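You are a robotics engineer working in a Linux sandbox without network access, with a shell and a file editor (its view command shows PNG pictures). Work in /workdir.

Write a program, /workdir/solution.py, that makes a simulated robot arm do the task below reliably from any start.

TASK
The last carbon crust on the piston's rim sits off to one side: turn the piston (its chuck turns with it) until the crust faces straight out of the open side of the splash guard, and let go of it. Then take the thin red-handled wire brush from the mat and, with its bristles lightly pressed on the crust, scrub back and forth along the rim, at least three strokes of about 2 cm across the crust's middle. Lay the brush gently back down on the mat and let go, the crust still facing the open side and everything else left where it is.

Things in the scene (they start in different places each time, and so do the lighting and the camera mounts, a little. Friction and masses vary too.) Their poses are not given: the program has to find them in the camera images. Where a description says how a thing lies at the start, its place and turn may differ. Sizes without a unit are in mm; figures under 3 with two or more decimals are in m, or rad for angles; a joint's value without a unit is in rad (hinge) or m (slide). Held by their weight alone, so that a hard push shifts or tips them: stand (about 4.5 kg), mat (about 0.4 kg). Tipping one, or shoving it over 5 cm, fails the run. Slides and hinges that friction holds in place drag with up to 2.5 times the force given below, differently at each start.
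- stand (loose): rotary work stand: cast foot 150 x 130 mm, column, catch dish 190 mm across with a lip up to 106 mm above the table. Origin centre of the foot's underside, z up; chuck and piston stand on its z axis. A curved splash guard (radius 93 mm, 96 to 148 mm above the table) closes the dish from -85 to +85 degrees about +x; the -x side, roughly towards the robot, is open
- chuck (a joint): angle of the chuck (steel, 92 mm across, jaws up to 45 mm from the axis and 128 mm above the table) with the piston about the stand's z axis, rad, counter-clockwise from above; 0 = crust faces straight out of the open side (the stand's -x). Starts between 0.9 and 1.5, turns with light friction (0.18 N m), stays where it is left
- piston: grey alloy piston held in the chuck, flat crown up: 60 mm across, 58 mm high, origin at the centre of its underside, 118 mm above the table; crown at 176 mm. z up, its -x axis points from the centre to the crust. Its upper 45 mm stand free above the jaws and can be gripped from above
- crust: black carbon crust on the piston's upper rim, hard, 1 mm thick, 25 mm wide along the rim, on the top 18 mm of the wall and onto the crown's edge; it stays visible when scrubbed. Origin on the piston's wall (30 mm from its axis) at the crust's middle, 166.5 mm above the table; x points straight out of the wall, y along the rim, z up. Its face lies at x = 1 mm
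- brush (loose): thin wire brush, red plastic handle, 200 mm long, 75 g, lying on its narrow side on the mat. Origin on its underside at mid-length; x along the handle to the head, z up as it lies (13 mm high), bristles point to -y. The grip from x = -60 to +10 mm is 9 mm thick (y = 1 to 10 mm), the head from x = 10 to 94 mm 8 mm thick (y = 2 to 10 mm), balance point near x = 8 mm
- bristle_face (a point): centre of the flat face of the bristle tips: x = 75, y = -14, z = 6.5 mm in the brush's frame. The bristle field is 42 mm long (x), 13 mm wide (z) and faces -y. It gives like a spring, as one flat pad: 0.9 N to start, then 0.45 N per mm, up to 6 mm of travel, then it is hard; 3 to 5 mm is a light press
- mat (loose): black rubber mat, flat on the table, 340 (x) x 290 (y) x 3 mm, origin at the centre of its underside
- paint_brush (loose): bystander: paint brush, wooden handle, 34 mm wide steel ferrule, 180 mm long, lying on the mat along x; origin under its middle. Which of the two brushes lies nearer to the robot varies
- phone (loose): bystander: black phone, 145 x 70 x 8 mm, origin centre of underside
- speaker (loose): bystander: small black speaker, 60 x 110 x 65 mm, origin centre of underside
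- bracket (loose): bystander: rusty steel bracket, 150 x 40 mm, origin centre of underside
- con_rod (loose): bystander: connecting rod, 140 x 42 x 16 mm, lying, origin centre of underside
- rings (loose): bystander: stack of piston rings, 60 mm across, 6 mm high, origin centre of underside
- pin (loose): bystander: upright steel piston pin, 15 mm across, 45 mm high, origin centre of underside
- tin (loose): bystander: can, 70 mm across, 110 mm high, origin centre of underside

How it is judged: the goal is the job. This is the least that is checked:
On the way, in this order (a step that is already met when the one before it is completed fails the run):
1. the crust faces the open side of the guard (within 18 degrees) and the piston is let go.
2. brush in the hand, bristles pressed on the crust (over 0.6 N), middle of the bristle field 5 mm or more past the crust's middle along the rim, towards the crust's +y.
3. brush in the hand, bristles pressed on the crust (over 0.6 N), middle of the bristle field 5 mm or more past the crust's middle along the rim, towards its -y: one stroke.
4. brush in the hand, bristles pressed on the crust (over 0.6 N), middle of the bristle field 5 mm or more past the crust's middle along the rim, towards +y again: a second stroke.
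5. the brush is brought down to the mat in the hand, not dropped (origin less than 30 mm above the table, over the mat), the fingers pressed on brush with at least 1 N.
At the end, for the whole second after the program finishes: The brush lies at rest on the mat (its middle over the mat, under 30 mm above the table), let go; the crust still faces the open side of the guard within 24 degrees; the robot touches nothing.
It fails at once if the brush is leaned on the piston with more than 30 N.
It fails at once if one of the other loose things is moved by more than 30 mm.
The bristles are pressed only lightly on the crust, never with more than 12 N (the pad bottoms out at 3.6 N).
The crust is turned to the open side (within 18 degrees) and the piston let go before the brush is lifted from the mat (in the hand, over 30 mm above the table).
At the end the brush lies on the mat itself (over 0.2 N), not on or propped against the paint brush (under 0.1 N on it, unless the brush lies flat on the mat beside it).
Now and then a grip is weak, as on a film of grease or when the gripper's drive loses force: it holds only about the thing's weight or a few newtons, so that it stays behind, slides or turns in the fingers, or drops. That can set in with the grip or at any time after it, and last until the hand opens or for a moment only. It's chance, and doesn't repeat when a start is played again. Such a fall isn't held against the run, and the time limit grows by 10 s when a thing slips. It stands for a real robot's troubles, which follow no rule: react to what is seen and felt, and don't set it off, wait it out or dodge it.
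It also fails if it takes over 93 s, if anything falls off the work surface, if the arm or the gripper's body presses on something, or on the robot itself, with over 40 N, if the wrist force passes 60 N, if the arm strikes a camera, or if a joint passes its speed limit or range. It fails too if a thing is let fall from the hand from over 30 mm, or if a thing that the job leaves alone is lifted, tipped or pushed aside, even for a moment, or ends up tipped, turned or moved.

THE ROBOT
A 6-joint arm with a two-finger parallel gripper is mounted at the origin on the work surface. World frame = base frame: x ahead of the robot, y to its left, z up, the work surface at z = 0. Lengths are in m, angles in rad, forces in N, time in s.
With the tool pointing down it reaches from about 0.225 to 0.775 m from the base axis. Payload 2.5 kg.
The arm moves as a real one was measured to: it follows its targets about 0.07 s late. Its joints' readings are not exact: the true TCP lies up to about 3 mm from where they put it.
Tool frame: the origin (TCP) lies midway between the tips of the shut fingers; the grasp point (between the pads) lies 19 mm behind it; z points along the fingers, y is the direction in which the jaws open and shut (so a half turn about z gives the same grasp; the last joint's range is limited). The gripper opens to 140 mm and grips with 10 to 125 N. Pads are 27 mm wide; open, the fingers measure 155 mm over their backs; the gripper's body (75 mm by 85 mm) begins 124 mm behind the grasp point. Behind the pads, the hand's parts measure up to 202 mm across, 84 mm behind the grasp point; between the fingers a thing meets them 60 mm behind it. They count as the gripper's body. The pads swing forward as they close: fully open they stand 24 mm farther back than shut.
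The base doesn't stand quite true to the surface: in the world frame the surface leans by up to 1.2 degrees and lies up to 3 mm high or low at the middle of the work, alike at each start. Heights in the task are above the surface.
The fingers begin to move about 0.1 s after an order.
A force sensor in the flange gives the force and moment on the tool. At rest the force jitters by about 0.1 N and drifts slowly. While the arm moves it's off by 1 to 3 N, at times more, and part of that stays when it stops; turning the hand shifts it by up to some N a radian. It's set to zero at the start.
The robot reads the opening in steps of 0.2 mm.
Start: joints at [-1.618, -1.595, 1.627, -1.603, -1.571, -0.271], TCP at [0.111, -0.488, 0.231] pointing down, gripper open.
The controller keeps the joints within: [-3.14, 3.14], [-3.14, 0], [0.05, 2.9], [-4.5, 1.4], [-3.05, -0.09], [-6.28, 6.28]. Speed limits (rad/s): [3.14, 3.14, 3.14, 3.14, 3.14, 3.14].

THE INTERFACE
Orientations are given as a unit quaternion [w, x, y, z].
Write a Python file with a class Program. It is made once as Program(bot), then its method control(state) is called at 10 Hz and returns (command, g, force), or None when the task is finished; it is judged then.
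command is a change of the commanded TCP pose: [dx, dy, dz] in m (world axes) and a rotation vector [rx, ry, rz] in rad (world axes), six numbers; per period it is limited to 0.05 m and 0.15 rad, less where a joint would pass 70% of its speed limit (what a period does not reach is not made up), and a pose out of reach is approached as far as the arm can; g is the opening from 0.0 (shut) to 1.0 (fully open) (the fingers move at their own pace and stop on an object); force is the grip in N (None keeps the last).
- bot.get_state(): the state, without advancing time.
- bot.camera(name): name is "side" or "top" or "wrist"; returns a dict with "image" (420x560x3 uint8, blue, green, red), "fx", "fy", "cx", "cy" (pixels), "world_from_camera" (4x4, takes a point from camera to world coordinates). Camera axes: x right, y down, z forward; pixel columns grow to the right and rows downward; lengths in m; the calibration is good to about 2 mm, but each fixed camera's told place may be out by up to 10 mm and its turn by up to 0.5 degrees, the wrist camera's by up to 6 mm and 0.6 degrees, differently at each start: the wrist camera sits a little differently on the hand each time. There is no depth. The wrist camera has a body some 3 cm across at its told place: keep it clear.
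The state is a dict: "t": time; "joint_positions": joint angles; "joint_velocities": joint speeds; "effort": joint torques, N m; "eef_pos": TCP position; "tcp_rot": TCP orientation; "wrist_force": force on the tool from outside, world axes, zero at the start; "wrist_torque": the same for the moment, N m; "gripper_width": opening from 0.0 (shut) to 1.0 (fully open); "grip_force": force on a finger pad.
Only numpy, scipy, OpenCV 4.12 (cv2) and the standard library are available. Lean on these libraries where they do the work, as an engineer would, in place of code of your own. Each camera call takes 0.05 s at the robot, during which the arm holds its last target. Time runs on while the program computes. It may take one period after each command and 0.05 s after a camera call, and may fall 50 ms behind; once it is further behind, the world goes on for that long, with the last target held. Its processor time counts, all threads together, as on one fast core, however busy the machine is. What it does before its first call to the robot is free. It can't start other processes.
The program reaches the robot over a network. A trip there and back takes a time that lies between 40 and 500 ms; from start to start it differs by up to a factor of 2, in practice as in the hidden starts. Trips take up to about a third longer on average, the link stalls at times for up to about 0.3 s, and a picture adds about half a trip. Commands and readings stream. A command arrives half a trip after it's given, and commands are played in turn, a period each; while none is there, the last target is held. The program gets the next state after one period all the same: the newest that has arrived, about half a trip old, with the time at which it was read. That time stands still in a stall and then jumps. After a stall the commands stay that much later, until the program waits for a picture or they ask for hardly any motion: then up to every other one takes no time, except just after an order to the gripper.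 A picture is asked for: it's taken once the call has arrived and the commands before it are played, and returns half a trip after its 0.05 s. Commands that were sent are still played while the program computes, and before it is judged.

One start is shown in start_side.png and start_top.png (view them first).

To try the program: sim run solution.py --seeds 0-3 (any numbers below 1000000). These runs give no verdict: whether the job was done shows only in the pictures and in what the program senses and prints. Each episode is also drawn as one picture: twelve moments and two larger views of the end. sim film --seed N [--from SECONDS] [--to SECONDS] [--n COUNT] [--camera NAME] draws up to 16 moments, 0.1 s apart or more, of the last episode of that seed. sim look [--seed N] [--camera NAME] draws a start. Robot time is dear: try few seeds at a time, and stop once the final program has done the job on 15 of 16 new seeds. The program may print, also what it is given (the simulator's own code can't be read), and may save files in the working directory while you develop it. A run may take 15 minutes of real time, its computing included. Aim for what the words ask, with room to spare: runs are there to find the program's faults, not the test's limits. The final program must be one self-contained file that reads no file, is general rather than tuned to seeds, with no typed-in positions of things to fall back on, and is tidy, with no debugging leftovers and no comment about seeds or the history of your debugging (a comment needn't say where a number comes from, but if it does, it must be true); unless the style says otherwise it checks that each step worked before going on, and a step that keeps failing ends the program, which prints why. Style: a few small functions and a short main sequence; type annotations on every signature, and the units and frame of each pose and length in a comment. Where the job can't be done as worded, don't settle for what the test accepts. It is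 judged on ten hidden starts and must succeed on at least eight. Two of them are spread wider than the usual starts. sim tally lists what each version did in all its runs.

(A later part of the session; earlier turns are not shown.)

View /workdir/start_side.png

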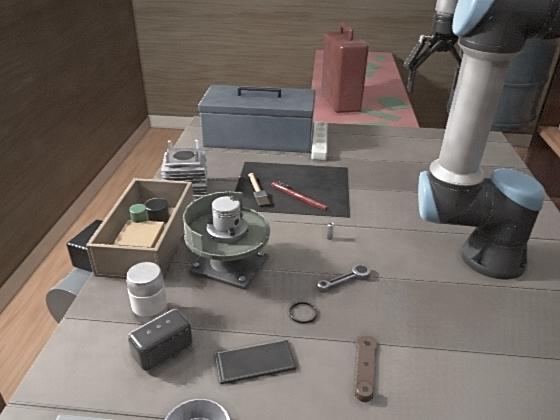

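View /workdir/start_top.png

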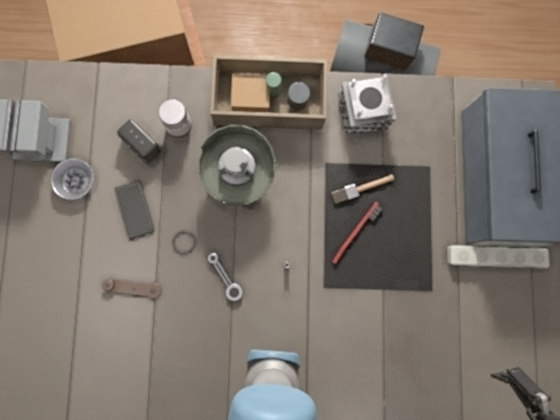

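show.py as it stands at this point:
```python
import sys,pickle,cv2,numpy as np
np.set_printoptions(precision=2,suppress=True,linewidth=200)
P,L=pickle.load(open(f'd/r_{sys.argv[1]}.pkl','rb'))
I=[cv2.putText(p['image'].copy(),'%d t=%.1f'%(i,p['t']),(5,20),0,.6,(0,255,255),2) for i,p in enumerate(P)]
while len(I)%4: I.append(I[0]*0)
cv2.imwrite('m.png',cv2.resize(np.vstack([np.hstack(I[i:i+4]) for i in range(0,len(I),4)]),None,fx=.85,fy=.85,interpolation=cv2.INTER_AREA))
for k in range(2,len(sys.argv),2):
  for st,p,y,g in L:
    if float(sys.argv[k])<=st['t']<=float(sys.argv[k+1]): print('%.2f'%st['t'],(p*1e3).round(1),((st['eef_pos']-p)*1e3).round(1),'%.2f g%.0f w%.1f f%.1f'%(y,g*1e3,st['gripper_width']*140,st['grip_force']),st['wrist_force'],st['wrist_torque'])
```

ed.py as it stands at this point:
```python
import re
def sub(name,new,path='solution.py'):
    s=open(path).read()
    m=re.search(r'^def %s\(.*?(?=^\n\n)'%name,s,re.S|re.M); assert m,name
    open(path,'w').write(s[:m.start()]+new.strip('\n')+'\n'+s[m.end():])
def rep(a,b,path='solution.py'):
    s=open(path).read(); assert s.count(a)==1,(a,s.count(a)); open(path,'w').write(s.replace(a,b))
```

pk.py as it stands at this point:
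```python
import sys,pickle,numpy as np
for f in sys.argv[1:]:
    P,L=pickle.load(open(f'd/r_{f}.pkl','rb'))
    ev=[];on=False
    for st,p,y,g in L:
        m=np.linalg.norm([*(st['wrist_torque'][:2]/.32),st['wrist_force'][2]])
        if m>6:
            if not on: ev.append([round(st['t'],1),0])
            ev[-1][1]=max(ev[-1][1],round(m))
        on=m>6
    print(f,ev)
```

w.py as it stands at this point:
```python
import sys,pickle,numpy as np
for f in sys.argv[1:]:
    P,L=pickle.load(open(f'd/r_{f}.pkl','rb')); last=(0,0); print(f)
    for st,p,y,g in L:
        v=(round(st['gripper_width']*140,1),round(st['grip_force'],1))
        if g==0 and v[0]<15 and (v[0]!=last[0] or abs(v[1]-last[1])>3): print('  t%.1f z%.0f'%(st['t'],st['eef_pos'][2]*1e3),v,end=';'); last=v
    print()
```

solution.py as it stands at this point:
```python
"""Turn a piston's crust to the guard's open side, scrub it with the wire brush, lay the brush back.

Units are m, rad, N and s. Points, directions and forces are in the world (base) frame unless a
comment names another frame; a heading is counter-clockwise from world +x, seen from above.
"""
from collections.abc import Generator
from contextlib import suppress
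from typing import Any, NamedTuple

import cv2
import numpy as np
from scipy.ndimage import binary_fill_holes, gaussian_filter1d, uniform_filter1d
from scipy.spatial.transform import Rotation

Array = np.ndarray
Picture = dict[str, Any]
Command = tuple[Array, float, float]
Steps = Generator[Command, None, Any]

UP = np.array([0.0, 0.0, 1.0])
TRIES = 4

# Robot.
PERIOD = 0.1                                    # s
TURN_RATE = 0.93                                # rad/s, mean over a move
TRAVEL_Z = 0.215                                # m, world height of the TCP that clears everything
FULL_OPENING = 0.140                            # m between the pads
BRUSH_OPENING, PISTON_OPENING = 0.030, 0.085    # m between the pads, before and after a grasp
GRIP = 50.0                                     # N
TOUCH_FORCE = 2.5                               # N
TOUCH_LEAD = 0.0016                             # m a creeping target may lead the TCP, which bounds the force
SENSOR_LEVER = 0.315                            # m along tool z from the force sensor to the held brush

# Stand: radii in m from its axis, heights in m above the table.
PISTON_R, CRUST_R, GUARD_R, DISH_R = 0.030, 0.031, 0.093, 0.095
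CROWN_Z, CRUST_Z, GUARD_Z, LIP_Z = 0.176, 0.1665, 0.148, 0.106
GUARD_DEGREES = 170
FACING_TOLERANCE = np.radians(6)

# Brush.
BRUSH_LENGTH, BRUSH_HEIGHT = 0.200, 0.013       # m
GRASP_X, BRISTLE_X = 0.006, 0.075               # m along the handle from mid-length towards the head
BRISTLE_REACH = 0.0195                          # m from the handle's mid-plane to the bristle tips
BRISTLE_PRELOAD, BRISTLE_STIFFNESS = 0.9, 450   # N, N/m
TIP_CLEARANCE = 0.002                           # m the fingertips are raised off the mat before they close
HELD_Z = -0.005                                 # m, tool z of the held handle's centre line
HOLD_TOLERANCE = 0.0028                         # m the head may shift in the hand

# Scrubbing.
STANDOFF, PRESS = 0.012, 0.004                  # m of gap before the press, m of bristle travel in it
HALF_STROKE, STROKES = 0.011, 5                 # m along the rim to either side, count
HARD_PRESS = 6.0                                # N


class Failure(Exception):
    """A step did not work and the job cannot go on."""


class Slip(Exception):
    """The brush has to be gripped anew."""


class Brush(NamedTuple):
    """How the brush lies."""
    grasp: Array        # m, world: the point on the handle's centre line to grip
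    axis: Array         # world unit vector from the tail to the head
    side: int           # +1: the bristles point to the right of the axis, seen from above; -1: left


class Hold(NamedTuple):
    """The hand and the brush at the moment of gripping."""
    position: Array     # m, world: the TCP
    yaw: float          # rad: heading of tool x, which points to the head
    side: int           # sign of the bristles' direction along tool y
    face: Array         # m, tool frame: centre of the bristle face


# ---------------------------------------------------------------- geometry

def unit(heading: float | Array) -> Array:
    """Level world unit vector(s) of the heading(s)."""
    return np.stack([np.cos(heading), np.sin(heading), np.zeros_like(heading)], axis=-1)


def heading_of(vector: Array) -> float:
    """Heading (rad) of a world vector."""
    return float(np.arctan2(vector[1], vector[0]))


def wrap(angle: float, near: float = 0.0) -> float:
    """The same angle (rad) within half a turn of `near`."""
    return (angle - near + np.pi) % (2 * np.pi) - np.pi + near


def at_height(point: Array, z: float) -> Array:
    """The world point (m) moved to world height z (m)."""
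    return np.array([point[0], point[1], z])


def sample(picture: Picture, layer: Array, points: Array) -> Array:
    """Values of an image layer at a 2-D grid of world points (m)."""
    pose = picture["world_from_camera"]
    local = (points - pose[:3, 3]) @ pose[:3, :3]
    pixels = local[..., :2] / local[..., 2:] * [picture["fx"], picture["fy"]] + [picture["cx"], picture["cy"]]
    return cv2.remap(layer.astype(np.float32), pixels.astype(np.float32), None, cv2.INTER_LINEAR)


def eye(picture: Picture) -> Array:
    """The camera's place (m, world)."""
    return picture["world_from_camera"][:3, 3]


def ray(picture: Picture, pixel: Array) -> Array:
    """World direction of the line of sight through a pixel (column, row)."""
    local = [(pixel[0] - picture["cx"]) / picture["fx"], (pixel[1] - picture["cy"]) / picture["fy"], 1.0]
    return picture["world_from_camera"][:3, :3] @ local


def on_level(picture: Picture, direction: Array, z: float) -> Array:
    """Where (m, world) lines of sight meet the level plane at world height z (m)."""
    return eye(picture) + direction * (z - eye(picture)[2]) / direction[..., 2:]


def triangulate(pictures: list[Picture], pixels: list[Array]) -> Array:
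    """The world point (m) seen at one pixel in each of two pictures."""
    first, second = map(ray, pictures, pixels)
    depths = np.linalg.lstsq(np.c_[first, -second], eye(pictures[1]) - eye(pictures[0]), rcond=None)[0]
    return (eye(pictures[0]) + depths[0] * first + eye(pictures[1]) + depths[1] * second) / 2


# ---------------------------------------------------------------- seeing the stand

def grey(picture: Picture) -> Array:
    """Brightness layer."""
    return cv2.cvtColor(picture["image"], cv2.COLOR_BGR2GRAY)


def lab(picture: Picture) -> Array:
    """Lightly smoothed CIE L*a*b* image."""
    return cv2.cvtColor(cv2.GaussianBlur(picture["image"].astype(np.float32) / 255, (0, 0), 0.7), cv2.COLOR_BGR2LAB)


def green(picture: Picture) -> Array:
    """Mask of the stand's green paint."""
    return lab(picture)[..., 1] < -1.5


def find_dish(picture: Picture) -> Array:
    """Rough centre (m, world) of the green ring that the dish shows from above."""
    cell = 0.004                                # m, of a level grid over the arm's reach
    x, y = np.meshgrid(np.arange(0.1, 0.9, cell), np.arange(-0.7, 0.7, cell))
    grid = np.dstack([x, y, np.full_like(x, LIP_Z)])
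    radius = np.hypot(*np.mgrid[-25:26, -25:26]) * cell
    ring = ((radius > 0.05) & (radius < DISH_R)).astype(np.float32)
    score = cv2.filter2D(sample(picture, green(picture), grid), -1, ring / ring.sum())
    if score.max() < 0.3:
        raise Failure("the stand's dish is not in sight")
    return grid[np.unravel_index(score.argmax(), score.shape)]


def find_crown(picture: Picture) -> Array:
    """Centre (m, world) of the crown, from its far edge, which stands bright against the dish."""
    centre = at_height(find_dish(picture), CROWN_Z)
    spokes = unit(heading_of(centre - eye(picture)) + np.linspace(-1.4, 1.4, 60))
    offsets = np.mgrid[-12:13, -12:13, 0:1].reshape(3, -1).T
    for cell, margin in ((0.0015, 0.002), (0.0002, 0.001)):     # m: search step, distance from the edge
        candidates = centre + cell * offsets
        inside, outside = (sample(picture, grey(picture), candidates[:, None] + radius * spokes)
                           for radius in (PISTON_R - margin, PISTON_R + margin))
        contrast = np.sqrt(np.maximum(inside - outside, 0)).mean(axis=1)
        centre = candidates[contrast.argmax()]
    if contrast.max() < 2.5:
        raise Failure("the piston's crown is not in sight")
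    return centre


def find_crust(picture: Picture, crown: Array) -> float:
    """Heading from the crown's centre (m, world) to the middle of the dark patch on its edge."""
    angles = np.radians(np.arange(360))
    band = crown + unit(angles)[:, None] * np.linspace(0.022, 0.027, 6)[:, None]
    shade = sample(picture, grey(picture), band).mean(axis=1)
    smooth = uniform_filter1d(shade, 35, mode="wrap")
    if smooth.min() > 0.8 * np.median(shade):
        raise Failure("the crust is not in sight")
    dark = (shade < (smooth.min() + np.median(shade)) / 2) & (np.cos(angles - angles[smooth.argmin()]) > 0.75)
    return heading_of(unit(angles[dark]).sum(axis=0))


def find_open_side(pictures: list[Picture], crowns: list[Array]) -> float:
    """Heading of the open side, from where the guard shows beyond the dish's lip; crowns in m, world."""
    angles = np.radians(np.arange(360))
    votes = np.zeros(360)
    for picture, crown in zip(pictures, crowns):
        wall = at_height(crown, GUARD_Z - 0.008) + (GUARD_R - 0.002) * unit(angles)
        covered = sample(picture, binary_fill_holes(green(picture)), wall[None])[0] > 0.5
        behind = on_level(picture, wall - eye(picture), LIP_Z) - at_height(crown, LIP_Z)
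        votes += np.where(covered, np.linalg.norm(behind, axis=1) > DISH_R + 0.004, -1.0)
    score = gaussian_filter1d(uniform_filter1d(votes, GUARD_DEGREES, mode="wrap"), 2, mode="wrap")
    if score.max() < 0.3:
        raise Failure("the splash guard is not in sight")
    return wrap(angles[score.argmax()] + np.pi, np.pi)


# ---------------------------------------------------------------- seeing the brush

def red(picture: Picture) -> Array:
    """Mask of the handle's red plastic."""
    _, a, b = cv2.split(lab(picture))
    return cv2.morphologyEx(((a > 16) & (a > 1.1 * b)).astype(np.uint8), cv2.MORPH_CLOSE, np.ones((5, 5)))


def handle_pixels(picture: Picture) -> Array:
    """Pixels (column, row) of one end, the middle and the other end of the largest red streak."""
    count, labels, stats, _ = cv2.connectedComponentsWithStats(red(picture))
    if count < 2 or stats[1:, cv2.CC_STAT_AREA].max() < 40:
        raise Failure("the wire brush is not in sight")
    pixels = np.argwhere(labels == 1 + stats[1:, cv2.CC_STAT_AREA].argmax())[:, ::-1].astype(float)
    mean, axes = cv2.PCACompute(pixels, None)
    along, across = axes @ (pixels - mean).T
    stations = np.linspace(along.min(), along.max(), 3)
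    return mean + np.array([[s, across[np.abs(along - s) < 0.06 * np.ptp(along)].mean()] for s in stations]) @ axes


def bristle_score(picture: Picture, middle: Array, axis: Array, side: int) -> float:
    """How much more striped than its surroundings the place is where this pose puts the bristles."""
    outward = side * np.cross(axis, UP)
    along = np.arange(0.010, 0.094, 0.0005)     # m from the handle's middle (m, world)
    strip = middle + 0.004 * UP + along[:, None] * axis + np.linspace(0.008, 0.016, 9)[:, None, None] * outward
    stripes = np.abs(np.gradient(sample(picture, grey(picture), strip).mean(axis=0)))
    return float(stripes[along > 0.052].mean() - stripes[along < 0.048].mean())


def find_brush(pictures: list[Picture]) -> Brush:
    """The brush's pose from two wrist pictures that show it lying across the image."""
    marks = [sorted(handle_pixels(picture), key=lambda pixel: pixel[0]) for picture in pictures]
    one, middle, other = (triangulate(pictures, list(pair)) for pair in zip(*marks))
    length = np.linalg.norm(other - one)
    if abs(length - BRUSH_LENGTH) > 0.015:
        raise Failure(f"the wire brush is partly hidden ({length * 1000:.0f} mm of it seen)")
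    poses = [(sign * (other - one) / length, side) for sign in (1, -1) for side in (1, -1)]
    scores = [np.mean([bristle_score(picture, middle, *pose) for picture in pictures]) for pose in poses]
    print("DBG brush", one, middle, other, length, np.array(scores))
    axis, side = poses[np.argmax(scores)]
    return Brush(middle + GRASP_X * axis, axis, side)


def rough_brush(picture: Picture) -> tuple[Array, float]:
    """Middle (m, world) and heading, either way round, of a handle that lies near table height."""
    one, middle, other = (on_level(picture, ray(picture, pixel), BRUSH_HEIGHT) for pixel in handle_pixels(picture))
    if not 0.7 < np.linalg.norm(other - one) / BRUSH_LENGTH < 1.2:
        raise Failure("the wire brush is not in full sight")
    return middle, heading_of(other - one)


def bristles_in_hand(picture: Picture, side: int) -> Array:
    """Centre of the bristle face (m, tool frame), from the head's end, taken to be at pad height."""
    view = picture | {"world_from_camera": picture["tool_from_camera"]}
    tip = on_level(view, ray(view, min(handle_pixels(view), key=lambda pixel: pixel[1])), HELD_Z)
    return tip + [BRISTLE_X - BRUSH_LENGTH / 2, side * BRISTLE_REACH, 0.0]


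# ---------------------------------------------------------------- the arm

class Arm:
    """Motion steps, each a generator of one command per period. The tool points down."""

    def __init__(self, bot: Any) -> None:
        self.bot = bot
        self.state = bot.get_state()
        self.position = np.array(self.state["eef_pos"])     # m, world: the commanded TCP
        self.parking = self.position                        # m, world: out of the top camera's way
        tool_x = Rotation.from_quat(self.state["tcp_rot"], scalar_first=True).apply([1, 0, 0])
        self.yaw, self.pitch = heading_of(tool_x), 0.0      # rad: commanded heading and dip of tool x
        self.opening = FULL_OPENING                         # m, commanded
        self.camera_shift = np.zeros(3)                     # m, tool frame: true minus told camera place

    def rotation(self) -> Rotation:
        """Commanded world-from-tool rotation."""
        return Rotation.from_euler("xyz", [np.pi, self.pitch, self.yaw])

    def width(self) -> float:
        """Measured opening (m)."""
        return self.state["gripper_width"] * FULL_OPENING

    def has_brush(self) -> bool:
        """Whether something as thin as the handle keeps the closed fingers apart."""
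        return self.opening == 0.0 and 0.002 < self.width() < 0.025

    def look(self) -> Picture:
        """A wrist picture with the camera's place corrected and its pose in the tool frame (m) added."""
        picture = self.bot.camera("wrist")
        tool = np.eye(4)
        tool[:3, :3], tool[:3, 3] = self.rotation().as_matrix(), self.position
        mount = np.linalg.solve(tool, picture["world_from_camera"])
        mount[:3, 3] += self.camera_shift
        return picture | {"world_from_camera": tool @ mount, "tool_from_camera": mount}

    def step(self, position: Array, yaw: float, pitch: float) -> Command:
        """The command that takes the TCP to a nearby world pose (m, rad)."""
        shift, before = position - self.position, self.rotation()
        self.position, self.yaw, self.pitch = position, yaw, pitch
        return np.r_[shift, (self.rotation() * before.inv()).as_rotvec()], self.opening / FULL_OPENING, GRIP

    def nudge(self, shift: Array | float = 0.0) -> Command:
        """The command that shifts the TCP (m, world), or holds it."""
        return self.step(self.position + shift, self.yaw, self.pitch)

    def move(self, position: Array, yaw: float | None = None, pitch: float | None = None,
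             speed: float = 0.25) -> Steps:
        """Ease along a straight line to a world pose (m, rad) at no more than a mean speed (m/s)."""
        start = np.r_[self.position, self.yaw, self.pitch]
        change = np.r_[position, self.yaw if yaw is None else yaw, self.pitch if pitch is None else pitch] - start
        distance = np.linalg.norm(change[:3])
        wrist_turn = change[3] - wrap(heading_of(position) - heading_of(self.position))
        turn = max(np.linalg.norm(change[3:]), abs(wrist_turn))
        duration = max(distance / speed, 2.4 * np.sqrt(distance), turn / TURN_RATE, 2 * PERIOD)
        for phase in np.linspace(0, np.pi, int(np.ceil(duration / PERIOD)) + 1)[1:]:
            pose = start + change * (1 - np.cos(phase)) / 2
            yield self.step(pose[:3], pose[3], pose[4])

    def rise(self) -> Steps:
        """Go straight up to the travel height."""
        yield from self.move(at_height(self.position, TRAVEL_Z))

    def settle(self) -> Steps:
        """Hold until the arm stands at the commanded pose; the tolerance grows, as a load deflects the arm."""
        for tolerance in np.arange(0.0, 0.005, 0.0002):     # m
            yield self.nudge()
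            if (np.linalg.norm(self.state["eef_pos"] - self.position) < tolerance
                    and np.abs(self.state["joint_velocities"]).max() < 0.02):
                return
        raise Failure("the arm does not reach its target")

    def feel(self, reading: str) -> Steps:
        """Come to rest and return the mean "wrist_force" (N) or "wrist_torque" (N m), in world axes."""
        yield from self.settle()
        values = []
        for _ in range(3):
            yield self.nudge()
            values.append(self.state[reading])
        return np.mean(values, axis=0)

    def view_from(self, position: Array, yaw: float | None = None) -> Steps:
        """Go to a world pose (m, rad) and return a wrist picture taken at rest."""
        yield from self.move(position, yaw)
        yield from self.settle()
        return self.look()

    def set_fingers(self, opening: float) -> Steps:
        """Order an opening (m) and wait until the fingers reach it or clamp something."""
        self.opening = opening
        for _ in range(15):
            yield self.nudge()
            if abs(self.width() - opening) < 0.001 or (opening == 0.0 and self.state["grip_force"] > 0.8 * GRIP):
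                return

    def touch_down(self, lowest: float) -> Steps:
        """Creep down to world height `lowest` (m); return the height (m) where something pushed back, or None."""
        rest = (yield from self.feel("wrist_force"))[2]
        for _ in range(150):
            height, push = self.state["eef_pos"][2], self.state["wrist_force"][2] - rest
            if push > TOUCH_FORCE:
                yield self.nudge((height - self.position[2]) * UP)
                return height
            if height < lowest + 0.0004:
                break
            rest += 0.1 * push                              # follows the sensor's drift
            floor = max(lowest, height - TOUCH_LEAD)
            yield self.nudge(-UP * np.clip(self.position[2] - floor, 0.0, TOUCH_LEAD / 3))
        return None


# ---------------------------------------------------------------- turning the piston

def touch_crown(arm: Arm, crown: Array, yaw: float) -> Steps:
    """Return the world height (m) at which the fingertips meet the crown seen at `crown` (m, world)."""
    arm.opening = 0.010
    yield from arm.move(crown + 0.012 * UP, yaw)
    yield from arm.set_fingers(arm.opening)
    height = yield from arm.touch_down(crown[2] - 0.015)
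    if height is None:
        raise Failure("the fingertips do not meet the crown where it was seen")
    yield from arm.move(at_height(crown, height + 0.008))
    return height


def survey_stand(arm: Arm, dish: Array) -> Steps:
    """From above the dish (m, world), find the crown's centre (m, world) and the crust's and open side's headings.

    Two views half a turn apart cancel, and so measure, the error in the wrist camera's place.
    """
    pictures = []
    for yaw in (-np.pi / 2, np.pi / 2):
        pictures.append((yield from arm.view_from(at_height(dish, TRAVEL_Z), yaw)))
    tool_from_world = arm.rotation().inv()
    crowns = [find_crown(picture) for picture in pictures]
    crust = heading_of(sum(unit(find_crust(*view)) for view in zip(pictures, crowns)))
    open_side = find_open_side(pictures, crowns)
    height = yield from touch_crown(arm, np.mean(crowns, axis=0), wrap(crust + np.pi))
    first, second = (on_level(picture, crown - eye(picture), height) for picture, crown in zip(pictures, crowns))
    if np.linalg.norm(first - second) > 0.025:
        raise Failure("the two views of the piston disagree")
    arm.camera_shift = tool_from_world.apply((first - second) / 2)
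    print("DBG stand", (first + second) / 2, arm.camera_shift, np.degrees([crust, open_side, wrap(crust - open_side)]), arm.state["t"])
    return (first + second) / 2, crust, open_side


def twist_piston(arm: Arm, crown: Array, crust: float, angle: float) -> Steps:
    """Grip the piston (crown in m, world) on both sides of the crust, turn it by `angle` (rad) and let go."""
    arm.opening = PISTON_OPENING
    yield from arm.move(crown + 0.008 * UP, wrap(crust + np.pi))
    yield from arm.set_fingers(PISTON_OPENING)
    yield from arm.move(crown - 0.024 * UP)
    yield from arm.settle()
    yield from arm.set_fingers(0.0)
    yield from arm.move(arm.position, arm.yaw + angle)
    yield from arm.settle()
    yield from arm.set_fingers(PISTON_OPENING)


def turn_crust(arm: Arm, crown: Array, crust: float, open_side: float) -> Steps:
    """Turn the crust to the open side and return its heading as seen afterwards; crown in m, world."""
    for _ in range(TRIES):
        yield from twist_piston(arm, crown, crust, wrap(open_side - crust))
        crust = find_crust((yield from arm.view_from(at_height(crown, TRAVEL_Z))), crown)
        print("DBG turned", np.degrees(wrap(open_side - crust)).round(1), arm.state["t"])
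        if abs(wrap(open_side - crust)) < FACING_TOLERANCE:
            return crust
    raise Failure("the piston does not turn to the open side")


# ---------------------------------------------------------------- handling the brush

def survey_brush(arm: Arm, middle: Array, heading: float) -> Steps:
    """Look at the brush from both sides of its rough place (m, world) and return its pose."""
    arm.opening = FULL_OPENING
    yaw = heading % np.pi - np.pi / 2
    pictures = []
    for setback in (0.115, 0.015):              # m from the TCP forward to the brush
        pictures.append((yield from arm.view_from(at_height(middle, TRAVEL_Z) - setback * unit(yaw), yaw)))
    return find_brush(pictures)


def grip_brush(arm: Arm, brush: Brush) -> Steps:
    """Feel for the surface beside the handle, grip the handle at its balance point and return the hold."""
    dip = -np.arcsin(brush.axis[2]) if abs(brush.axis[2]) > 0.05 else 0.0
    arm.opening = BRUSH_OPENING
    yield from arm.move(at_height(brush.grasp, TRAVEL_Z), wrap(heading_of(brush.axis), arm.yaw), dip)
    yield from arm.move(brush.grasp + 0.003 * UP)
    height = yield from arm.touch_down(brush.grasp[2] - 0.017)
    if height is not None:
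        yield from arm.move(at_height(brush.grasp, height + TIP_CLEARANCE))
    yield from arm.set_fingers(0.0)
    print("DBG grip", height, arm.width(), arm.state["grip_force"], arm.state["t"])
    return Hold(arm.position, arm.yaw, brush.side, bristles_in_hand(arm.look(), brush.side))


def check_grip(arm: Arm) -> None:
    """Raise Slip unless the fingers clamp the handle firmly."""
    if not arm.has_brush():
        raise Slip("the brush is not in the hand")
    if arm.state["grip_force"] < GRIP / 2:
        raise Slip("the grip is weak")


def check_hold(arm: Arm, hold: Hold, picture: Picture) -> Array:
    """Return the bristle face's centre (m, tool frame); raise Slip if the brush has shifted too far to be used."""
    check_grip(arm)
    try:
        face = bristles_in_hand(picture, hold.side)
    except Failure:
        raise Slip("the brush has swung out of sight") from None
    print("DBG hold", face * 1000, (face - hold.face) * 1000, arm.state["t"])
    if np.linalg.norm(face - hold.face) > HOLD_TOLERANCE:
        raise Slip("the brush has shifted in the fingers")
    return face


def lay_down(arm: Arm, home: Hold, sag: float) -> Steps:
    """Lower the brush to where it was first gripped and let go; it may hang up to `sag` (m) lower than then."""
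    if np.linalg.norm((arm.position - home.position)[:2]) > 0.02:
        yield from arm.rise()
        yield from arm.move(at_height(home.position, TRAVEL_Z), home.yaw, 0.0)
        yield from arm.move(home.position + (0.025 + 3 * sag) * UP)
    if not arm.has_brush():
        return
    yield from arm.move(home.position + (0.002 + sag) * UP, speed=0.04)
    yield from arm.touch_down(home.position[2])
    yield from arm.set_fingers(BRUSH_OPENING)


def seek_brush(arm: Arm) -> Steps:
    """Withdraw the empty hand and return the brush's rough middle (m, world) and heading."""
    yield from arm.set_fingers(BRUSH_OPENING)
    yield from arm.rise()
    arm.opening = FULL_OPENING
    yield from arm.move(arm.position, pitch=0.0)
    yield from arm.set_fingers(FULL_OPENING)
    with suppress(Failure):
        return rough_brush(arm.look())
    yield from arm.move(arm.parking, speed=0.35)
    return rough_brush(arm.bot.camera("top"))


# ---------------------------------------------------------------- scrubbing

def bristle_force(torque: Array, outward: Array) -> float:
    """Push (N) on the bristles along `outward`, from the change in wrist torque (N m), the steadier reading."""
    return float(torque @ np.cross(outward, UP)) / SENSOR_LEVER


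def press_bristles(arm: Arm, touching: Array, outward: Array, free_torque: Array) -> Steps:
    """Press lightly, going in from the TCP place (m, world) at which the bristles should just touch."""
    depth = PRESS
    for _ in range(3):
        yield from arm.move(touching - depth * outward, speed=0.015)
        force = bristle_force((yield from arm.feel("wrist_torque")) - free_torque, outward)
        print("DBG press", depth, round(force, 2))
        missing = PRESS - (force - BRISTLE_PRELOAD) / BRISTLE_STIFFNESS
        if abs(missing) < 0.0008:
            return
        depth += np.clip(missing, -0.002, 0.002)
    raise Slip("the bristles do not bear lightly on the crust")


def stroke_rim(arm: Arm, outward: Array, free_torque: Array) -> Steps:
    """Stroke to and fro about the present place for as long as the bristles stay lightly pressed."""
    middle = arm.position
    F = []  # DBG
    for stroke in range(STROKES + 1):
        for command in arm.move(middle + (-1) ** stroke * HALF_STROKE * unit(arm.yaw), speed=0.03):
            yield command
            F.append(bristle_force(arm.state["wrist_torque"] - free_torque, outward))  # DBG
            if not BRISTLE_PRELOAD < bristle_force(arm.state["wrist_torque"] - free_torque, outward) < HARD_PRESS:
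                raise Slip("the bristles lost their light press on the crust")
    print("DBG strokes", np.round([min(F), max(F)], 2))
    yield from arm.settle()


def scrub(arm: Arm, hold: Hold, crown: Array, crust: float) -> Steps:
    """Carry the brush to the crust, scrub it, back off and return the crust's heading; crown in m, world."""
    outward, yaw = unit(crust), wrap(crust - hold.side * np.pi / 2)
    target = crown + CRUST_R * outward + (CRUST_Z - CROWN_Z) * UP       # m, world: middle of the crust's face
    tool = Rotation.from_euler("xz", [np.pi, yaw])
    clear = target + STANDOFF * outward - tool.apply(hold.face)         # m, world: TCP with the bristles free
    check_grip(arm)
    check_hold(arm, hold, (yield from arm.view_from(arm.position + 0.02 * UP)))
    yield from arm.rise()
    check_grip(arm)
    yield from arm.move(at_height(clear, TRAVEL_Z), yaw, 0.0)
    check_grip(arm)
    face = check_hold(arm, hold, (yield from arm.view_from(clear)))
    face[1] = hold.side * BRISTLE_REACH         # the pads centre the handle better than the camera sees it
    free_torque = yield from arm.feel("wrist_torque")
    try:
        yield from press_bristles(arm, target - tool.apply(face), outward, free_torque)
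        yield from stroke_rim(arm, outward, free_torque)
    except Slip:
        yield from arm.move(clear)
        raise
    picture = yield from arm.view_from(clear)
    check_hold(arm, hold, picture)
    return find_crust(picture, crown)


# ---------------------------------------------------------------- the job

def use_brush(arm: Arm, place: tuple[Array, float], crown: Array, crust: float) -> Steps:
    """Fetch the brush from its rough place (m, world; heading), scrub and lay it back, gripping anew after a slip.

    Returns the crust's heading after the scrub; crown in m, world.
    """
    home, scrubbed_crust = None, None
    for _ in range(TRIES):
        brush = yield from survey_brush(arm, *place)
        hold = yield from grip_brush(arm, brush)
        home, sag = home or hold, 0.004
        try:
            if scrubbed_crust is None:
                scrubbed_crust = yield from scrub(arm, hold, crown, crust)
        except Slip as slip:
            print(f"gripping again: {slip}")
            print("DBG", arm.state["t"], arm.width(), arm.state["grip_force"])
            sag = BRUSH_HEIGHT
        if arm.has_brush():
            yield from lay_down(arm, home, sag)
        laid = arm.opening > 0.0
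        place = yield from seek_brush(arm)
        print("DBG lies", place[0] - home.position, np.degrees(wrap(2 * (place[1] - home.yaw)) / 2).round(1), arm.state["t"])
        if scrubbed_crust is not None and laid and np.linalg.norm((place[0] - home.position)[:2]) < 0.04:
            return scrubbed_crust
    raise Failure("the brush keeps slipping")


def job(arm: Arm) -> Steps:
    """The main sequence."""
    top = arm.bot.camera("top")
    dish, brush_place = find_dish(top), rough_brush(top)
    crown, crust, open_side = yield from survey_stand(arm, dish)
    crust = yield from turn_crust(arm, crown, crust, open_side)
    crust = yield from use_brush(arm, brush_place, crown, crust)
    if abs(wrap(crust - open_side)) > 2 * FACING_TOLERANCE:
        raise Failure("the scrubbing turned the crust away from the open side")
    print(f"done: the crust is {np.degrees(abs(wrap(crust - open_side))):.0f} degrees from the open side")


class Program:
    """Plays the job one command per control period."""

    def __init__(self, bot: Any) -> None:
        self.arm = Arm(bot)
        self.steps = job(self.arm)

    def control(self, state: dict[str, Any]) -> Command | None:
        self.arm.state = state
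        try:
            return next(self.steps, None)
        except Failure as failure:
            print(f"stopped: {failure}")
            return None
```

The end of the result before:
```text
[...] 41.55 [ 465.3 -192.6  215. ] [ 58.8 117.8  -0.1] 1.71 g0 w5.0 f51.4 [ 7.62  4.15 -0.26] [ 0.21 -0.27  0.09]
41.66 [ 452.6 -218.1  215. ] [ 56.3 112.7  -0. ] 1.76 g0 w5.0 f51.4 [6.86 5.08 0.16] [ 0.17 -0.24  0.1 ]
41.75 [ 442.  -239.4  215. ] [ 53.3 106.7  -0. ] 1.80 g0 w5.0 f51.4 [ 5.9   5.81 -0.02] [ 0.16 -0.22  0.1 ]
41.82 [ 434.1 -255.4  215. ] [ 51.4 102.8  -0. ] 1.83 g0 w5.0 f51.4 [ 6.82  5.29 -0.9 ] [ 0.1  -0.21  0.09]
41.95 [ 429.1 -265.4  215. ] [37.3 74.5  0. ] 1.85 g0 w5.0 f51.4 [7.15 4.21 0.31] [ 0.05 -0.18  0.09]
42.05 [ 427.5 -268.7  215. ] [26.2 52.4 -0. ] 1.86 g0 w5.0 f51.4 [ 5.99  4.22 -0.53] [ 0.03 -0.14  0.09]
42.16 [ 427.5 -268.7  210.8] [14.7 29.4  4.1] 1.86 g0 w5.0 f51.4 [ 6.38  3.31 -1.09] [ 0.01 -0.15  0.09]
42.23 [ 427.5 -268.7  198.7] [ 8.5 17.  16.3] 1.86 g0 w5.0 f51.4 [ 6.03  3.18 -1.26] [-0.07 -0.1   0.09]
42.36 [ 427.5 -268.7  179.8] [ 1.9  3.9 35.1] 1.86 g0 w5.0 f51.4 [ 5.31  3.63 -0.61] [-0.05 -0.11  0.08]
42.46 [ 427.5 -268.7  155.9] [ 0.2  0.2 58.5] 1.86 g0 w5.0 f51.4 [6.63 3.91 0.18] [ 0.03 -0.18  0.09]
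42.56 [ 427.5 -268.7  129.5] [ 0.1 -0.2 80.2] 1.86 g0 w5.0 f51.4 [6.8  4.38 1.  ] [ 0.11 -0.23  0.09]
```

```bash
cd /workdir; python3 show.py 58769 26.8 28.3; echo; python3 show.py 98433 28.2 29.6; echo;  python3 show.py 79870 27.5 28.7; grep -c DBG solution.py
```

```text
26.85 [ 427.5 -268.7    7. ] [ 0. -0.  0.] 1.86 g0 w30.0 f0.0 [6.19 5.38 0.1 ] [ 0.16 -0.2   0.09]
26.95 [ 427.5 -268.7    7. ] [0.1 0.  0. ] 1.86 g0 w7.9 f16.2 [2.07 5.43 9.85] [ 0.41  0.67 -0.12]
27.03 [ 427.5 -268.7    9.9] [ 0.2 -0.1 -2.7] 1.86 g0 w5.7 f51.3 [5.64 5.95 4.62] [ 0.5  -0.09 -0.05]
27.48 [ 427.5 -268.7   17. ] [ 0.1 -0.1 -9.9] 1.86 g0 w8.6 f5.1 [6.57 4.71 1.01] [ 0.1  -0.31  0.06]
27.56 [ 427.5 -268.7   24.1] [  0.   -0.  -16.9] 1.86 g0 w8.6 f5.0 [ 6.43  4.66 -0.17] [ 0.09 -0.28  0.07]
27.68 [ 427.5 -268.7   27. ] [ -0.1   0.1 -17.1] 1.86 g0 w8.6 f4.7 [ 6.89  4.3  -0.86] [ 0.15 -0.31  0.09]
27.78 [ 427.5 -268.7   27. ] [ -0.1   0.1 -11.1] 1.86 g0 w5.0 f51.4 [ 6.07  4.84 -0.55] [ 0.16 -0.19  0.08]
27.87 [ 427.5 -268.7   27. ] [-0.   0.  -5.2] 1.86 g0 w5.0 f51.4 [6.09 4.58 0.35] [ 0.16 -0.18  0.09]
27.98 [ 427.5 -268.7   27. ] [ 0.1 -0.1 -0.5] 1.86 g0 w5.0 f51.4 [ 6.16  4.6  -0.27] [ 0.14 -0.2   0.09]
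28.07 [ 427.5 -268.7   30.8] [ 0.  -0.  -3.8] 1.86 g0 w5.0 f51.4 [ 6.22  4.2  -1.23] [ 0.13 -0.19  0.08]

28.23 [ 617.6 -302.3    9.3] [-0.  -0.  -0.4] 1.53 g0 w30.0 f0.0 [-2.94  1.7   0.37] [-0.01 -0.03  0.03]
28.34 [ 617.6 -302.3    9.3] [ 0. -0.  0.] 1.53 g0 w24.1 f0.0 [-2.92  1.44  0.15] [-0.01 -0.03  0.01]
28.44 [ 617.6 -302.3   12.3] [ 0.2 -0.1 -2.6] 1.53 g0 w5.7 f52.1 [-2.72  1.57  0.39] [-0.08 -0.05 -0.  ]
28.83 [ 617.6 -302.3   19.3] [ 0.1 -0.  -9.9] 1.53 g0 w8.6 f4.7 [-1.86  1.26  0.44] [-0.07 -0.17 -0.01]
28.94 [ 617.6 -302.3   26.4] [ -0.    0.  -16.8] 1.53 g0 w8.6 f4.5 [-2.41  1.5  -1.05] [-0.03 -0.1   0.01]
29.04 [ 617.6 -302.3   29.3] [ -0.1   0.1 -17.3] 1.53 g0 w8.6 f4.3 [-2.67  1.24 -1.38] [-0.02 -0.13  0.01]
29.13 [ 617.6 -302.3   29.3] [ -0.1   0.1 -11.8] 1.53 g0 w5.0 f51.7 [-2.43  1.3  -1.13] [-0.01 -0.03  0.02]
29.23 [ 617.6 -302.3   29.3] [-0.   0.  -5.3] 1.53 g0 w5.0 f51.4 [-3.56  1.07  0.01] [-0.01 -0.02  0.02]
29.32 [ 617.6 -302.3   29.3] [ 0.  -0.  -1.1] 1.53 g0 w5.0 f51.4 [-2.96  1.89 -1.32] [-0.   -0.01  0.02]
29.43 [ 617.6 -302.3   33.1] [ 0.  -0.  -3.7] 1.53 g0 w5.0 f51.4 [-3.37  2.02 -0.76] [-0.02 -0.03  0.02]

27.50 [ 457.2 -274.1    7.5] [-0.  -0.  -0.3] 1.34 g0 w30.0 f0.0 [-2.93 -1.86 -1.19] [-0.03  0.04  0.01]
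27.60 [ 457.2 -274.1    7.5] [ 0. -0.  0.] 1.34 g0 w24.1 f0.0 [-2.82 -2.06 -1.37] [-0.03  0.04  0.02]
27.70 [ 457.2 -274.1   10.4] [ 0.2 -0.2 -2.6] 1.34 g0 w5.7 f51.2 [-2.36 -2.2   2.08] [ 0.11 -0.05 -0.09]
28.07 [ 457.2 -274.1   17.5] [ 0.2 -0.1 -9.7] 1.34 g0 w5.7 f51.3 [-2.92 -2.13  2.44] [ 0.11  0.08 -0.09]
28.18 [ 457.2 -274.1   24.5] [  0.1  -0.1 -16.6] 1.34 g0 w5.7 f50.9 [-2.08 -2.63 -2.42] [-0.06 -0.02  0.01]
28.27 [ 457.2 -274.1   27.5] [ -0.2   0.1 -17.4] 1.34 g0 w5.7 f50.9 [-2.39 -2.19 -2.7 ] [-0.03  0.03  0.01]
28.38 [ 457.2 -274.1   27.5] [ -0.    0.  -11.4] 1.34 g0 w5.7 f50.9 [-1.94 -2.19 -1.37] [-0.07 -0.01  0.01]
28.48 [ 457.2 -274.1   27.5] [-0.1  0.  -4.7] 1.34 g0 w5.7 f50.9 [-2.7  -1.41 -1.04] [-0.03  0.04  0.02]
28.58 [ 457.2 -274.1   27.5] [ 0.1 -0.  -0.7] 1.34 g0 w5.7 f51.0 [-2.17 -1.66 -1.62] [-0.03  0.02  0.02]
28.68 [ 457.2 -274.1   31.3] [ 0.  -0.  -3.8] 1.34 g0 w5.7 f50.9 [-2.14 -1.76 -1.83] [-0.03  0.03  0.02]
11
```

```bash
cd /workdir; python3 - <<'E'
from ed import *
sub('bristles_in_hand','''
def handle_ahead(picture: Picture, z: float) -> Array:
    """Three points (m, tool frame) on the handle ahead of the fingers, head end first, if it is at tool z (m)."""
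    view = picture | {"world_from_camera": picture["tool_from_camera"], "image": picture["image"][:int(picture["cy"])]}
    marks = sorted(handle_pixels(view), key=lambda pixel: pixel[1])
    return np.array([on_level(view, ray(view, pixel), z) for pixel in marks])


def bristles_in_hand(picture: Picture, side: int) -> Array:
    """Centre of the bristle face (m, tool frame) of the held brush."""
    try:
        return handle_ahead(picture, HELD_Z)[0] + [BRISTLE_X - BRUSH_LENGTH / 2, side * BRISTLE_REACH, 0.0]
    except Failure:
        raise Slip("the brush's head is out of sight") from None
''')
rep('''    """The hand and the brush at the moment of gripping."""
    position: Array     # m, world: the TCP
    yaw: float          # rad: heading of tool x, which points to the head
    side: int           # sign of the bristles' direction along tool y
    face: Array         # m, tool frame: centre of the bristle face
''','''    """How the brush sits in the hand when gripped; tool x points to its head."""
    side: int           # sign of the bristles' direction along tool y
    face: Array         # m, tool frame: centre of the bristle face
    width: float        # m: the fingers' opening


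class Pose(NamedTuple):
    """A place and a heading."""
    position: Array     # m, world
    heading: float      # rad
''')
rep('''-> tuple[Array, float]:
    """Middle (m''','''-> Pose:
    """Middle (m''')
rep('return middle, heading_of(other - one)','return Pose(middle, heading_of(other - one))')
rep('''true minus told camera place
''','''true minus told camera place
        self.weakest_grip = 0.0                             # N: least pad force since the brush was gripped

    def sense(self, state: dict[str, Any]) -> None:
        """Take in the newest state."""
        self.state = state
        self.weakest_grip = min(self.weakest_grip, state["grip_force"])
''')
rep('self.arm.state = state','self.arm.sense(state)')
rep('0.8 * np.median(shade)','0.87 * np.median(shade)')
rep('''def touch_down(self, lowest: float) -> Steps:
        """Creep down to world height `lowest` (m); return the height (m) where something pushed back, or None."""''',
'''def touch_down(self, lowest: float, lead: float = 0.0016) -> Steps:
        """Creep down to world height `lowest` (m); return the height (m) where something pushed back, or None.

        The target runs at most `lead` (m) ahead of the TCP, which bounds the force whatever the link's lag.
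        """''')
rep('height - TOUCH_LEAD','height - lead'); rep('TOUCH_LEAD / 3','lead / 3')
rep('TOUCH_LEAD = 0.0016                             # m a creeping target may lead the TCP, which bounds the force\n','')
rep('''    axis, side = poses[np.argmax(scores)]
''','''    if max(scores) < STRIPED:
        raise Failure("the wire brush does not lie on a narrow side")
    axis, side = poses[np.argmax(scores)]
''')
rep('\n\n# Scrubbing.','\nSTRIPED = 1.0                                   # least bristle score of a brush on its narrow side\n\n# Scrubbing.')
rep('TRIES = 4','TRIES = 5'); rep('0.011, 5  ','0.011, 4  ')
sub('survey_brush','''
def survey_brush(arm: Arm, rough: Pose) -> Steps:
    """Look at the brush from both sides of its rough world pose and return how it lies."""
    arm.opening = FULL_OPENING
    above, yaw = at_height(rough.position, TRAVEL_Z), rough.heading % np.pi - np.pi / 2
    pictures = []
    for setback in (0.115, 0.015):              # m from the TCP forward to the brush
        pictures.append((yield from arm.view_from(above - setback * unit(yaw), yaw)))
    return find_brush(pictures)
''')
sub('grip_brush','''
def straddle_brush(arm: Arm, rough: Pose) -> Steps:
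    """Put the fingers around the balance point of the brush near a world pose; return the bristles' side."""
    brush = yield from survey_brush(arm, rough)
    dip = -np.arcsin(brush.axis[2]) if abs(brush.axis[2]) > 0.05 else 0.0
    arm.opening = BRUSH_OPENING
    yield from arm.move(at_height(brush.grasp, TRAVEL_Z), wrap(heading_of(brush.axis), arm.yaw), dip)
    yield from arm.move(brush.grasp + 0.004 * UP)
    height = yield from arm.touch_down(brush.grasp[2] - 0.017)
    print("DBG surface", height, brush.grasp[2])
    if height is not None:
        yield from arm.move(at_height(brush.grasp, height + TIP_CLEARANCE))
    return brush.side


def straddle_again(arm: Arm, home: Pose, side: int) -> Steps:
    """If the brush still lies in line under the hand at `home` (world TCP pose), straddle it; return whether."""
    if not is_above(arm.position, home.position):
        return False
    yield from arm.set_fingers(BRUSH_OPENING)
    picture, axis = arm.look(), unit(arm.yaw)
    try:
        handle = handle_ahead(picture, HELD_Z + arm.position[2] - home.position[2])
    except Failure:
        return False
    middle = at_height(arm.position, home.position[2]) + (handle[0, 0] - BRUSH_LENGTH / 2) * axis
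    if (np.abs(handle[:, 1]).max() > 0.004 or not is_above(middle, home.position)
            or bristle_score(picture, middle - HELD_Z * UP, axis, side) < STRIPED):
        return False
    yield from arm.move(middle + GRASP_X * axis, speed=0.04)
    yield from arm.settle()
    return True


def grip_brush(arm: Arm, side: int) -> Steps:
    """Close the fingers on the straddled handle, lift it a little, check that it came along and return the hold."""
    yield from arm.set_fingers(0.0)
    face = bristles_in_hand(arm.look(), side)
    arm.weakest_grip = GRIP
    yield arm.nudge()
    hold = Hold(side, face, arm.width())
    check_grip(arm, hold)
    check_hold(arm, hold, (yield from arm.view_from(arm.position + 0.018 * UP)))
    return hold
''')
sub('check_grip','''
def check_grip(arm: Arm, hold: Hold) -> None:
    """Raise Slip unless the fingers have clamped the handle firmly all along."""
    if not arm.has_brush():
        raise Slip("the brush is not in the hand")
    if arm.weakest_grip < GRIP / 2:
        raise Slip("the grip went weak")
    if abs(arm.width() - hold.width) > 0.0005:
        raise Slip("the brush has slid between the pads")
''')
sub('check_hold','''
def check_hold(arm: Arm, hold: Hold, picture: Picture) -> None:
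    """Raise Slip unless both the fingers and a wrist picture say that the brush sits as it was gripped."""
    check_grip(arm, hold)
    print("DBG hold", hold.face[0].round(4), ((bristles_in_hand(picture, hold.side) - hold.face) * 1000).round(1), arm.state["t"])
    if np.linalg.norm(bristles_in_hand(picture, hold.side) - hold.face) > HOLD_TOLERANCE:
        raise Slip("the brush has shifted in the fingers")
''')
sub('lay_down','''
def lay_down(arm: Arm, home: Pose) -> Steps:
    """Lower the brush at `home` (world TCP pose) and let go; return False if it is lost before that."""
    if arm.has_brush() and not is_above(arm.position, home.position):
        yield from arm.rise()
        yield from arm.move(at_height(home.position, TRAVEL_Z), home.heading, 0.0)
        yield from arm.move(home.position + 0.05 * UP)
    if not arm.has_brush():
        return False
    yield from arm.move(home.position + BRUSH_HEIGHT * UP, speed=0.05)
    yield from arm.touch_down(home.position[2], lead=0.0013)
    yield from arm.set_fingers(BRUSH_OPENING)
    return True
''')
rep("return the brush's rough middle (m, world) and heading.","return the brush's rough world pose.")
rep('''def sample(''','''def is_above(point: Array, place: Array) -> bool:
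    """Whether two world points (m) are within 3 cm of each other, seen from above."""
    return bool(np.linalg.norm((point - place)[:2]) < 0.03)


def sample(''')
sub('scrub','''
def scrub(arm: Arm, hold: Hold, crown: Array, crust: float) -> Steps:
    """Carry the brush to the crust (crown in m, world), scrub, back off and return a wrist picture taken then."""
    outward, yaw = unit(crust), wrap(crust - hold.side * np.pi / 2)
    face = [hold.face[0], hold.side * BRISTLE_REACH, HELD_Z]    # m, tool frame; the pads centre the handle
    target = crown + CRUST_R * outward + (CRUST_Z - CROWN_Z) * UP
    touching = target - Rotation.from_euler("xz", [np.pi, yaw]).apply(face)     # m, world: the TCP
    clear = touching + STANDOFF * outward
    yield from arm.rise()
    check_grip(arm, hold)
    yield from arm.move(at_height(clear, TRAVEL_Z), yaw, 0.0)
    check_grip(arm, hold)
    check_hold(arm, hold, (yield from arm.view_from(clear)))
    free_torque = yield from arm.feel("wrist_torque")
    try:
        yield from press_bristles(arm, touching, outward, free_torque)
        yield from stroke_rim(arm, outward, free_torque)
    except Slip:
        yield from arm.move(clear)
        raise
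    picture = yield from arm.view_from(clear)
    check_hold(arm, hold, picture)
    return picture
''')
sub('use_brush','''
def use_brush(arm: Arm, rough: Pose, crown: Array, crust: float) -> Steps:
    """Fetch the brush from its rough world pose, scrub and lay it back, gripping anew after a slip.

    Returns the wrist picture of the crown (m, world) taken after the scrub.
    """
    side = yield from straddle_brush(arm, rough)
    home, scrubbed = Pose(arm.position, arm.yaw), None
    for _ in range(TRIES):
        try:
            hold = yield from grip_brush(arm, side)
            scrubbed = scrubbed or (yield from scrub(arm, hold, crown, crust))
        except Slip as slip:
            print(f"gripping again: {slip}")
            print("DBG", arm.state["t"], arm.width(), arm.state["grip_force"])
        laid = yield from lay_down(arm, home)
        if not scrubbed and (yield from straddle_again(arm, home, side)):
            continue
        rough = yield from seek_brush(arm)
        print("DBG lies", rough.position - home.position, np.degrees(wrap(2 * (rough.heading - home.heading)) / 2).round(1), arm.state["t"])
        if scrubbed and laid and is_above(rough.position, home.position):
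            return scrubbed
        side = yield from straddle_brush(arm, rough)
    raise Failure("the brush keeps slipping")
''')
rep('''    crust = yield from use_brush(arm, brush_place, crown, crust)''','''    crust = find_crust((yield from use_brush(arm, brush, crown, crust)), crown)''')
rep('dish, brush_place =','dish, brush =')
rep('''        yield from arm.move(home.position + 0.05 * UP)
    if not arm.has_brush():''','''    if arm.has_brush() and arm.position[2] > home.position[2] + 0.05:
        yield from arm.move(home.position + 0.05 * UP)
    if not arm.has_brush():''')
E
cat > go.sh <<'E'
cat solution.py wrap.txt $2 > dev.py; sim run dev.py --seeds $1 | tee out.txt; F=$(grep -o 'r_[0-9]*' out.txt | cut -c3-); python3 pk.py $F; python3 w.py $F
E
sh go.sh 6-11
```

```text
seed 6: ran (59.03 s, 0.08 s of it while the program computed)
  peaks (forces smoothed over 0.04 s; joint_speed as a share of its limit): {'wrist_N': 14.92, 'joint_speed': 0.46}
  printed:
    DBG stand [0.554  0.1271 0.1781] [ 0.0027 -0.0015  0.    ] [-100.25  175.     84.75] 12.225
    DBG turned -2.5 17.95
    DBG brush [ 0.5699 -0.1862  0.0196] [ 0.568  -0.2877  0.0197] [ 0.564  -0.3886  0.0214] 0.20253248511759644 [ 7.0603  0.0284 -0.0605  0.3206]
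    DBG surface 0.006738388540763113 0.019732010330201877
    DBG hold 0.0733 [-0.2  0.   0. ] 31.1
    DBG hold 0.0733 [-0.6 -0.1  0. ] 37.05
    DBG press 0.004 2.95
    DBG strokes [2.73 2.98]
    DBG hold 0.0733 [-0.6 -0.1  0. ] 44.5167
    DBG lies [0.0007 0.0003 0.0043] 1.2 57.3583
    done: the crust is 1 degrees from the open side
    saved d/r_45242.pkl
seed 7: ran (58.48 s, 0.07 s of it while the program computed)
  peaks (forces smoothed over 0.04 s; joint_speed as a share of its limit): {'wrist_N': 28.93, 'joint_speed': 0.48}
  printed:
    DBG stand [0.5582 0.19   0.1782] [0.0015 0.0011 0.    ] [-131.25  170.     58.75] 13.1083
    DBG turned -3.0 18.3083
    DBG brush [ 0.3685 -0.18    0.014 ] [ 0.465  -0.2118  0.0148] [ 0.56   -0.2455  0.017 ] 0.20242130537110162 [7.3715 0.0283 0.1009 0.1128]
    DBG surface 0.005374455089579178 0.014931234761156568
    DBG hold 0.0712 [-0.2 -0.1  0. ] 32.8167
    DBG hold 0.0712 [-1.1 -0.1  0. ] 37.2417
    DBG press 0.004 3.02
    DBG strokes [2.91 3.05]
    DBG hold 0.0712 [-1.1 -0.1  0. ] 44.7083
    DBG lies [-0.0014  0.0007  0.0056] 1.4 56.6583
    done: the crust is 2 degrees from the open side
    saved d/r_23405.pkl
seed 8: ran (81.05 s, 0.07 s of it while the program computed)
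  peaks (forces smoothed over 0.04 s; joint_speed as a share of its limit): {'wrist_N': 30.37, 'joint_speed': 0.46}
  printed:
    DBG stand [0.5993 0.1303 0.1787] [-0.003  -0.0025 -0.    ] [ -20.  103. -123.] 14.0583
    DBG turned 69.0 21.3167
    DBG turned 9.5 35.1083
    DBG turned -2.0 39.675
    DBG brush [ 0.484  -0.2486  0.0176] [ 0.4202 -0.3269  0.0166] [ 0.3582 -0.4071  0.0158] 0.20240405171917258 [0.1022 0.0354 6.8623 0.0131]
    DBG surface 0.005101662746988433 0.016676362299146586
    DBG hold 0.0626 [ 0.  -0.2  0. ] 54.1833
    DBG hold 0.0626 [-0.  -0.1  0. ] 58.85
    DBG press 0.004 2.34
    DBG press 0.004801296267914111 2.66
    DBG strokes [2.6  2.72]
    DBG hold 0.0626 [-0.  -0.2  0. ] 67.0917
    DBG lies [-0.0079 -0.0055  0.0059] 0.9 79.2667
    stopped: the scrubbing turned the crust away from the open side
    saved d/r_01836.pkl
seed 9: ran (52.93 s, 0.08 s of it while the program computed)
  peaks (forces smoothed over 0.04 s; joint_speed as a share of its limit): {'wrist_N': 15.61, 'joint_speed': 0.46}
  printed:
    DBG stand [0.6311 0.0246 0.1791] [-0.0001 -0.0031 -0.    ] [-94.75 192.    73.25] 11.8083
    DBG turned -0.5 17.2167
    DBG brush [ 0.613  -0.1895  0.0206] [ 0.5809 -0.2853  0.0176] [ 0.5517 -0.3822  0.019 ] 0.20223930790247865 [ 0.0242  0.0123  6.5049 -0.0074]
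    DBG surface 0.006973886162123126 0.01769662900073975
    DBG hold 0.0708 [ 0.  -0.2  0. ] 29.9667
    DBG hold 0.0708 [-0.4 -0.3  0. ] 33.4917
    DBG press 0.004 2.84
    DBG strokes [2.79 2.89]
    DBG hold 0.0708 [-0.4 -0.2  0. ] 40.7
    DBG lies [ 0.0003 -0.0001  0.004 ] 1.1 51.225
    done: the crust is 2 degrees from the open side
    saved d/r_77440.pkl
seed 10: ran (51.92 s, 0.06 s of it while the program computed)
  peaks (forces smoothed over 0.04 s; joint_speed as a share of its limit): {'wrist_N': 18.42, 'joint_speed': 0.47}
  printed:
    DBG stand [0.6562 0.004  0.1794] [0.0019 0.0042 0.    ] [-127.  165.   68.] 11.6167
    DBG turned -3.0 16.6333
    DBG brush [ 0.3708 -0.2414  0.0124] [ 0.4416 -0.3139  0.0086] [ 0.5143 -0.385   0.0102] 0.202965132236794 [ 0.2113  0.0535  5.9715 -0.001 ]
    DBG surface 0.005274428845942796 0.008658345067803044
    DBG hold 0.0678 [-0.3 -0.2  0. ] 27.9917
    DBG hold 0.0678 [-0.8 -0.1  0. ] 32.0417
    DBG press 0.004 2.91
    DBG strokes [2.85 3.  ]
    DBG hold 0.0678 [-0.8 -0.2  0. ] 39.3667
    DBG lies [ 0.0018 -0.0036  0.0057] 1.3 50.2833
    done: the crust is 7 degrees from the open side
    saved d/r_70999.pkl
seed 11: ran (53.17 s, 0.06 s of it while the program computed)
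  peaks (forces smoothed over 0.04 s; joint_speed as a share of its limit): {'wrist_N': 17.96, 'joint_speed': 0.46}
  printed:
    DBG stand [0.5696 0.0962 0.1783] [ 0.0038 -0.0029 -0.    ] [-144.  161.   55.] 12.625
    DBG turned -1.5 17.725
    DBG brush [ 0.596  -0.1597  0.0162] [ 0.5451 -0.2466  0.0128] [ 0.4961 -0.335   0.0149] 0.2017435519691035 [0.0005 0.0726 7.2655 0.2204]
    DBG surface 0.006390373327844267 0.012827417401208007
    DBG hold 0.0709 [ 0.  -0.5  0. ] 29.525
    DBG hold 0.0709 [-0.9 -0.3  0. ] 33.2083
    DBG press 0.004 2.92
    DBG strokes [2.85 2.93]
    DBG hold 0.0709 [-0.9 -0.4  0. ] 40.5167
    DBG lies [ 0.0009 -0.0014  0.0046] 1.0 51.475
    done: the crust is 5 degrees from the open side
    saved d/r_94878.pkl
seed 6 drawn, picture: /workdir/pics/film_16_6.png
seed 7 drawn, picture: /workdir/pics/film_16_7.png
seed 8 drawn, picture: /workdir/pics/film_16_8.png
seed 9 drawn, picture: /workdir/pics/film_16_9.png
seed 10 drawn, picture: /workdir/pics/film_16_10.png
seed 11 drawn, picture: /workdir/pics/film_16_11.png
6 run
45242 [[12.1, 15], [14.5, 13], [29.3, 16]]
23405 [[12.8, 14], [15.1, 10], [30.9, 29], [54.0, 9]]
01836 [[13.8, 15], [16.0, 24], [31.3, 15], [37.4, 7], [38.1, 6], [52.2, 24], [53.0, 8], [76.7, 8]]
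77440 [[11.5, 11], [13.8, 17], [28.2, 14], [28.8, 13]]
70999 [[11.3, 11], [13.5, 10], [26.1, 20], [47.7, 9]]
94878 [[12.2, 15], [14.5, 34], [27.6, 18], [28.3, 16], [49.0, 6]]
45242
  t30.0 z9 (5.7, 51.4);
23405
  t31.6 z8 (5.7, 51.2);
01836
  t53.0 z7 (5.7, 51.9);
77440
  t28.8 z9 (6.4, 39.1);  t28.9 z9 (5.7, 51.8);
70999
  t26.8 z8 (5.7, 51.4);
94878
  t28.3 z8 (6.4, 39.5);  t28.4 z9 (5.7, 52.0);
```

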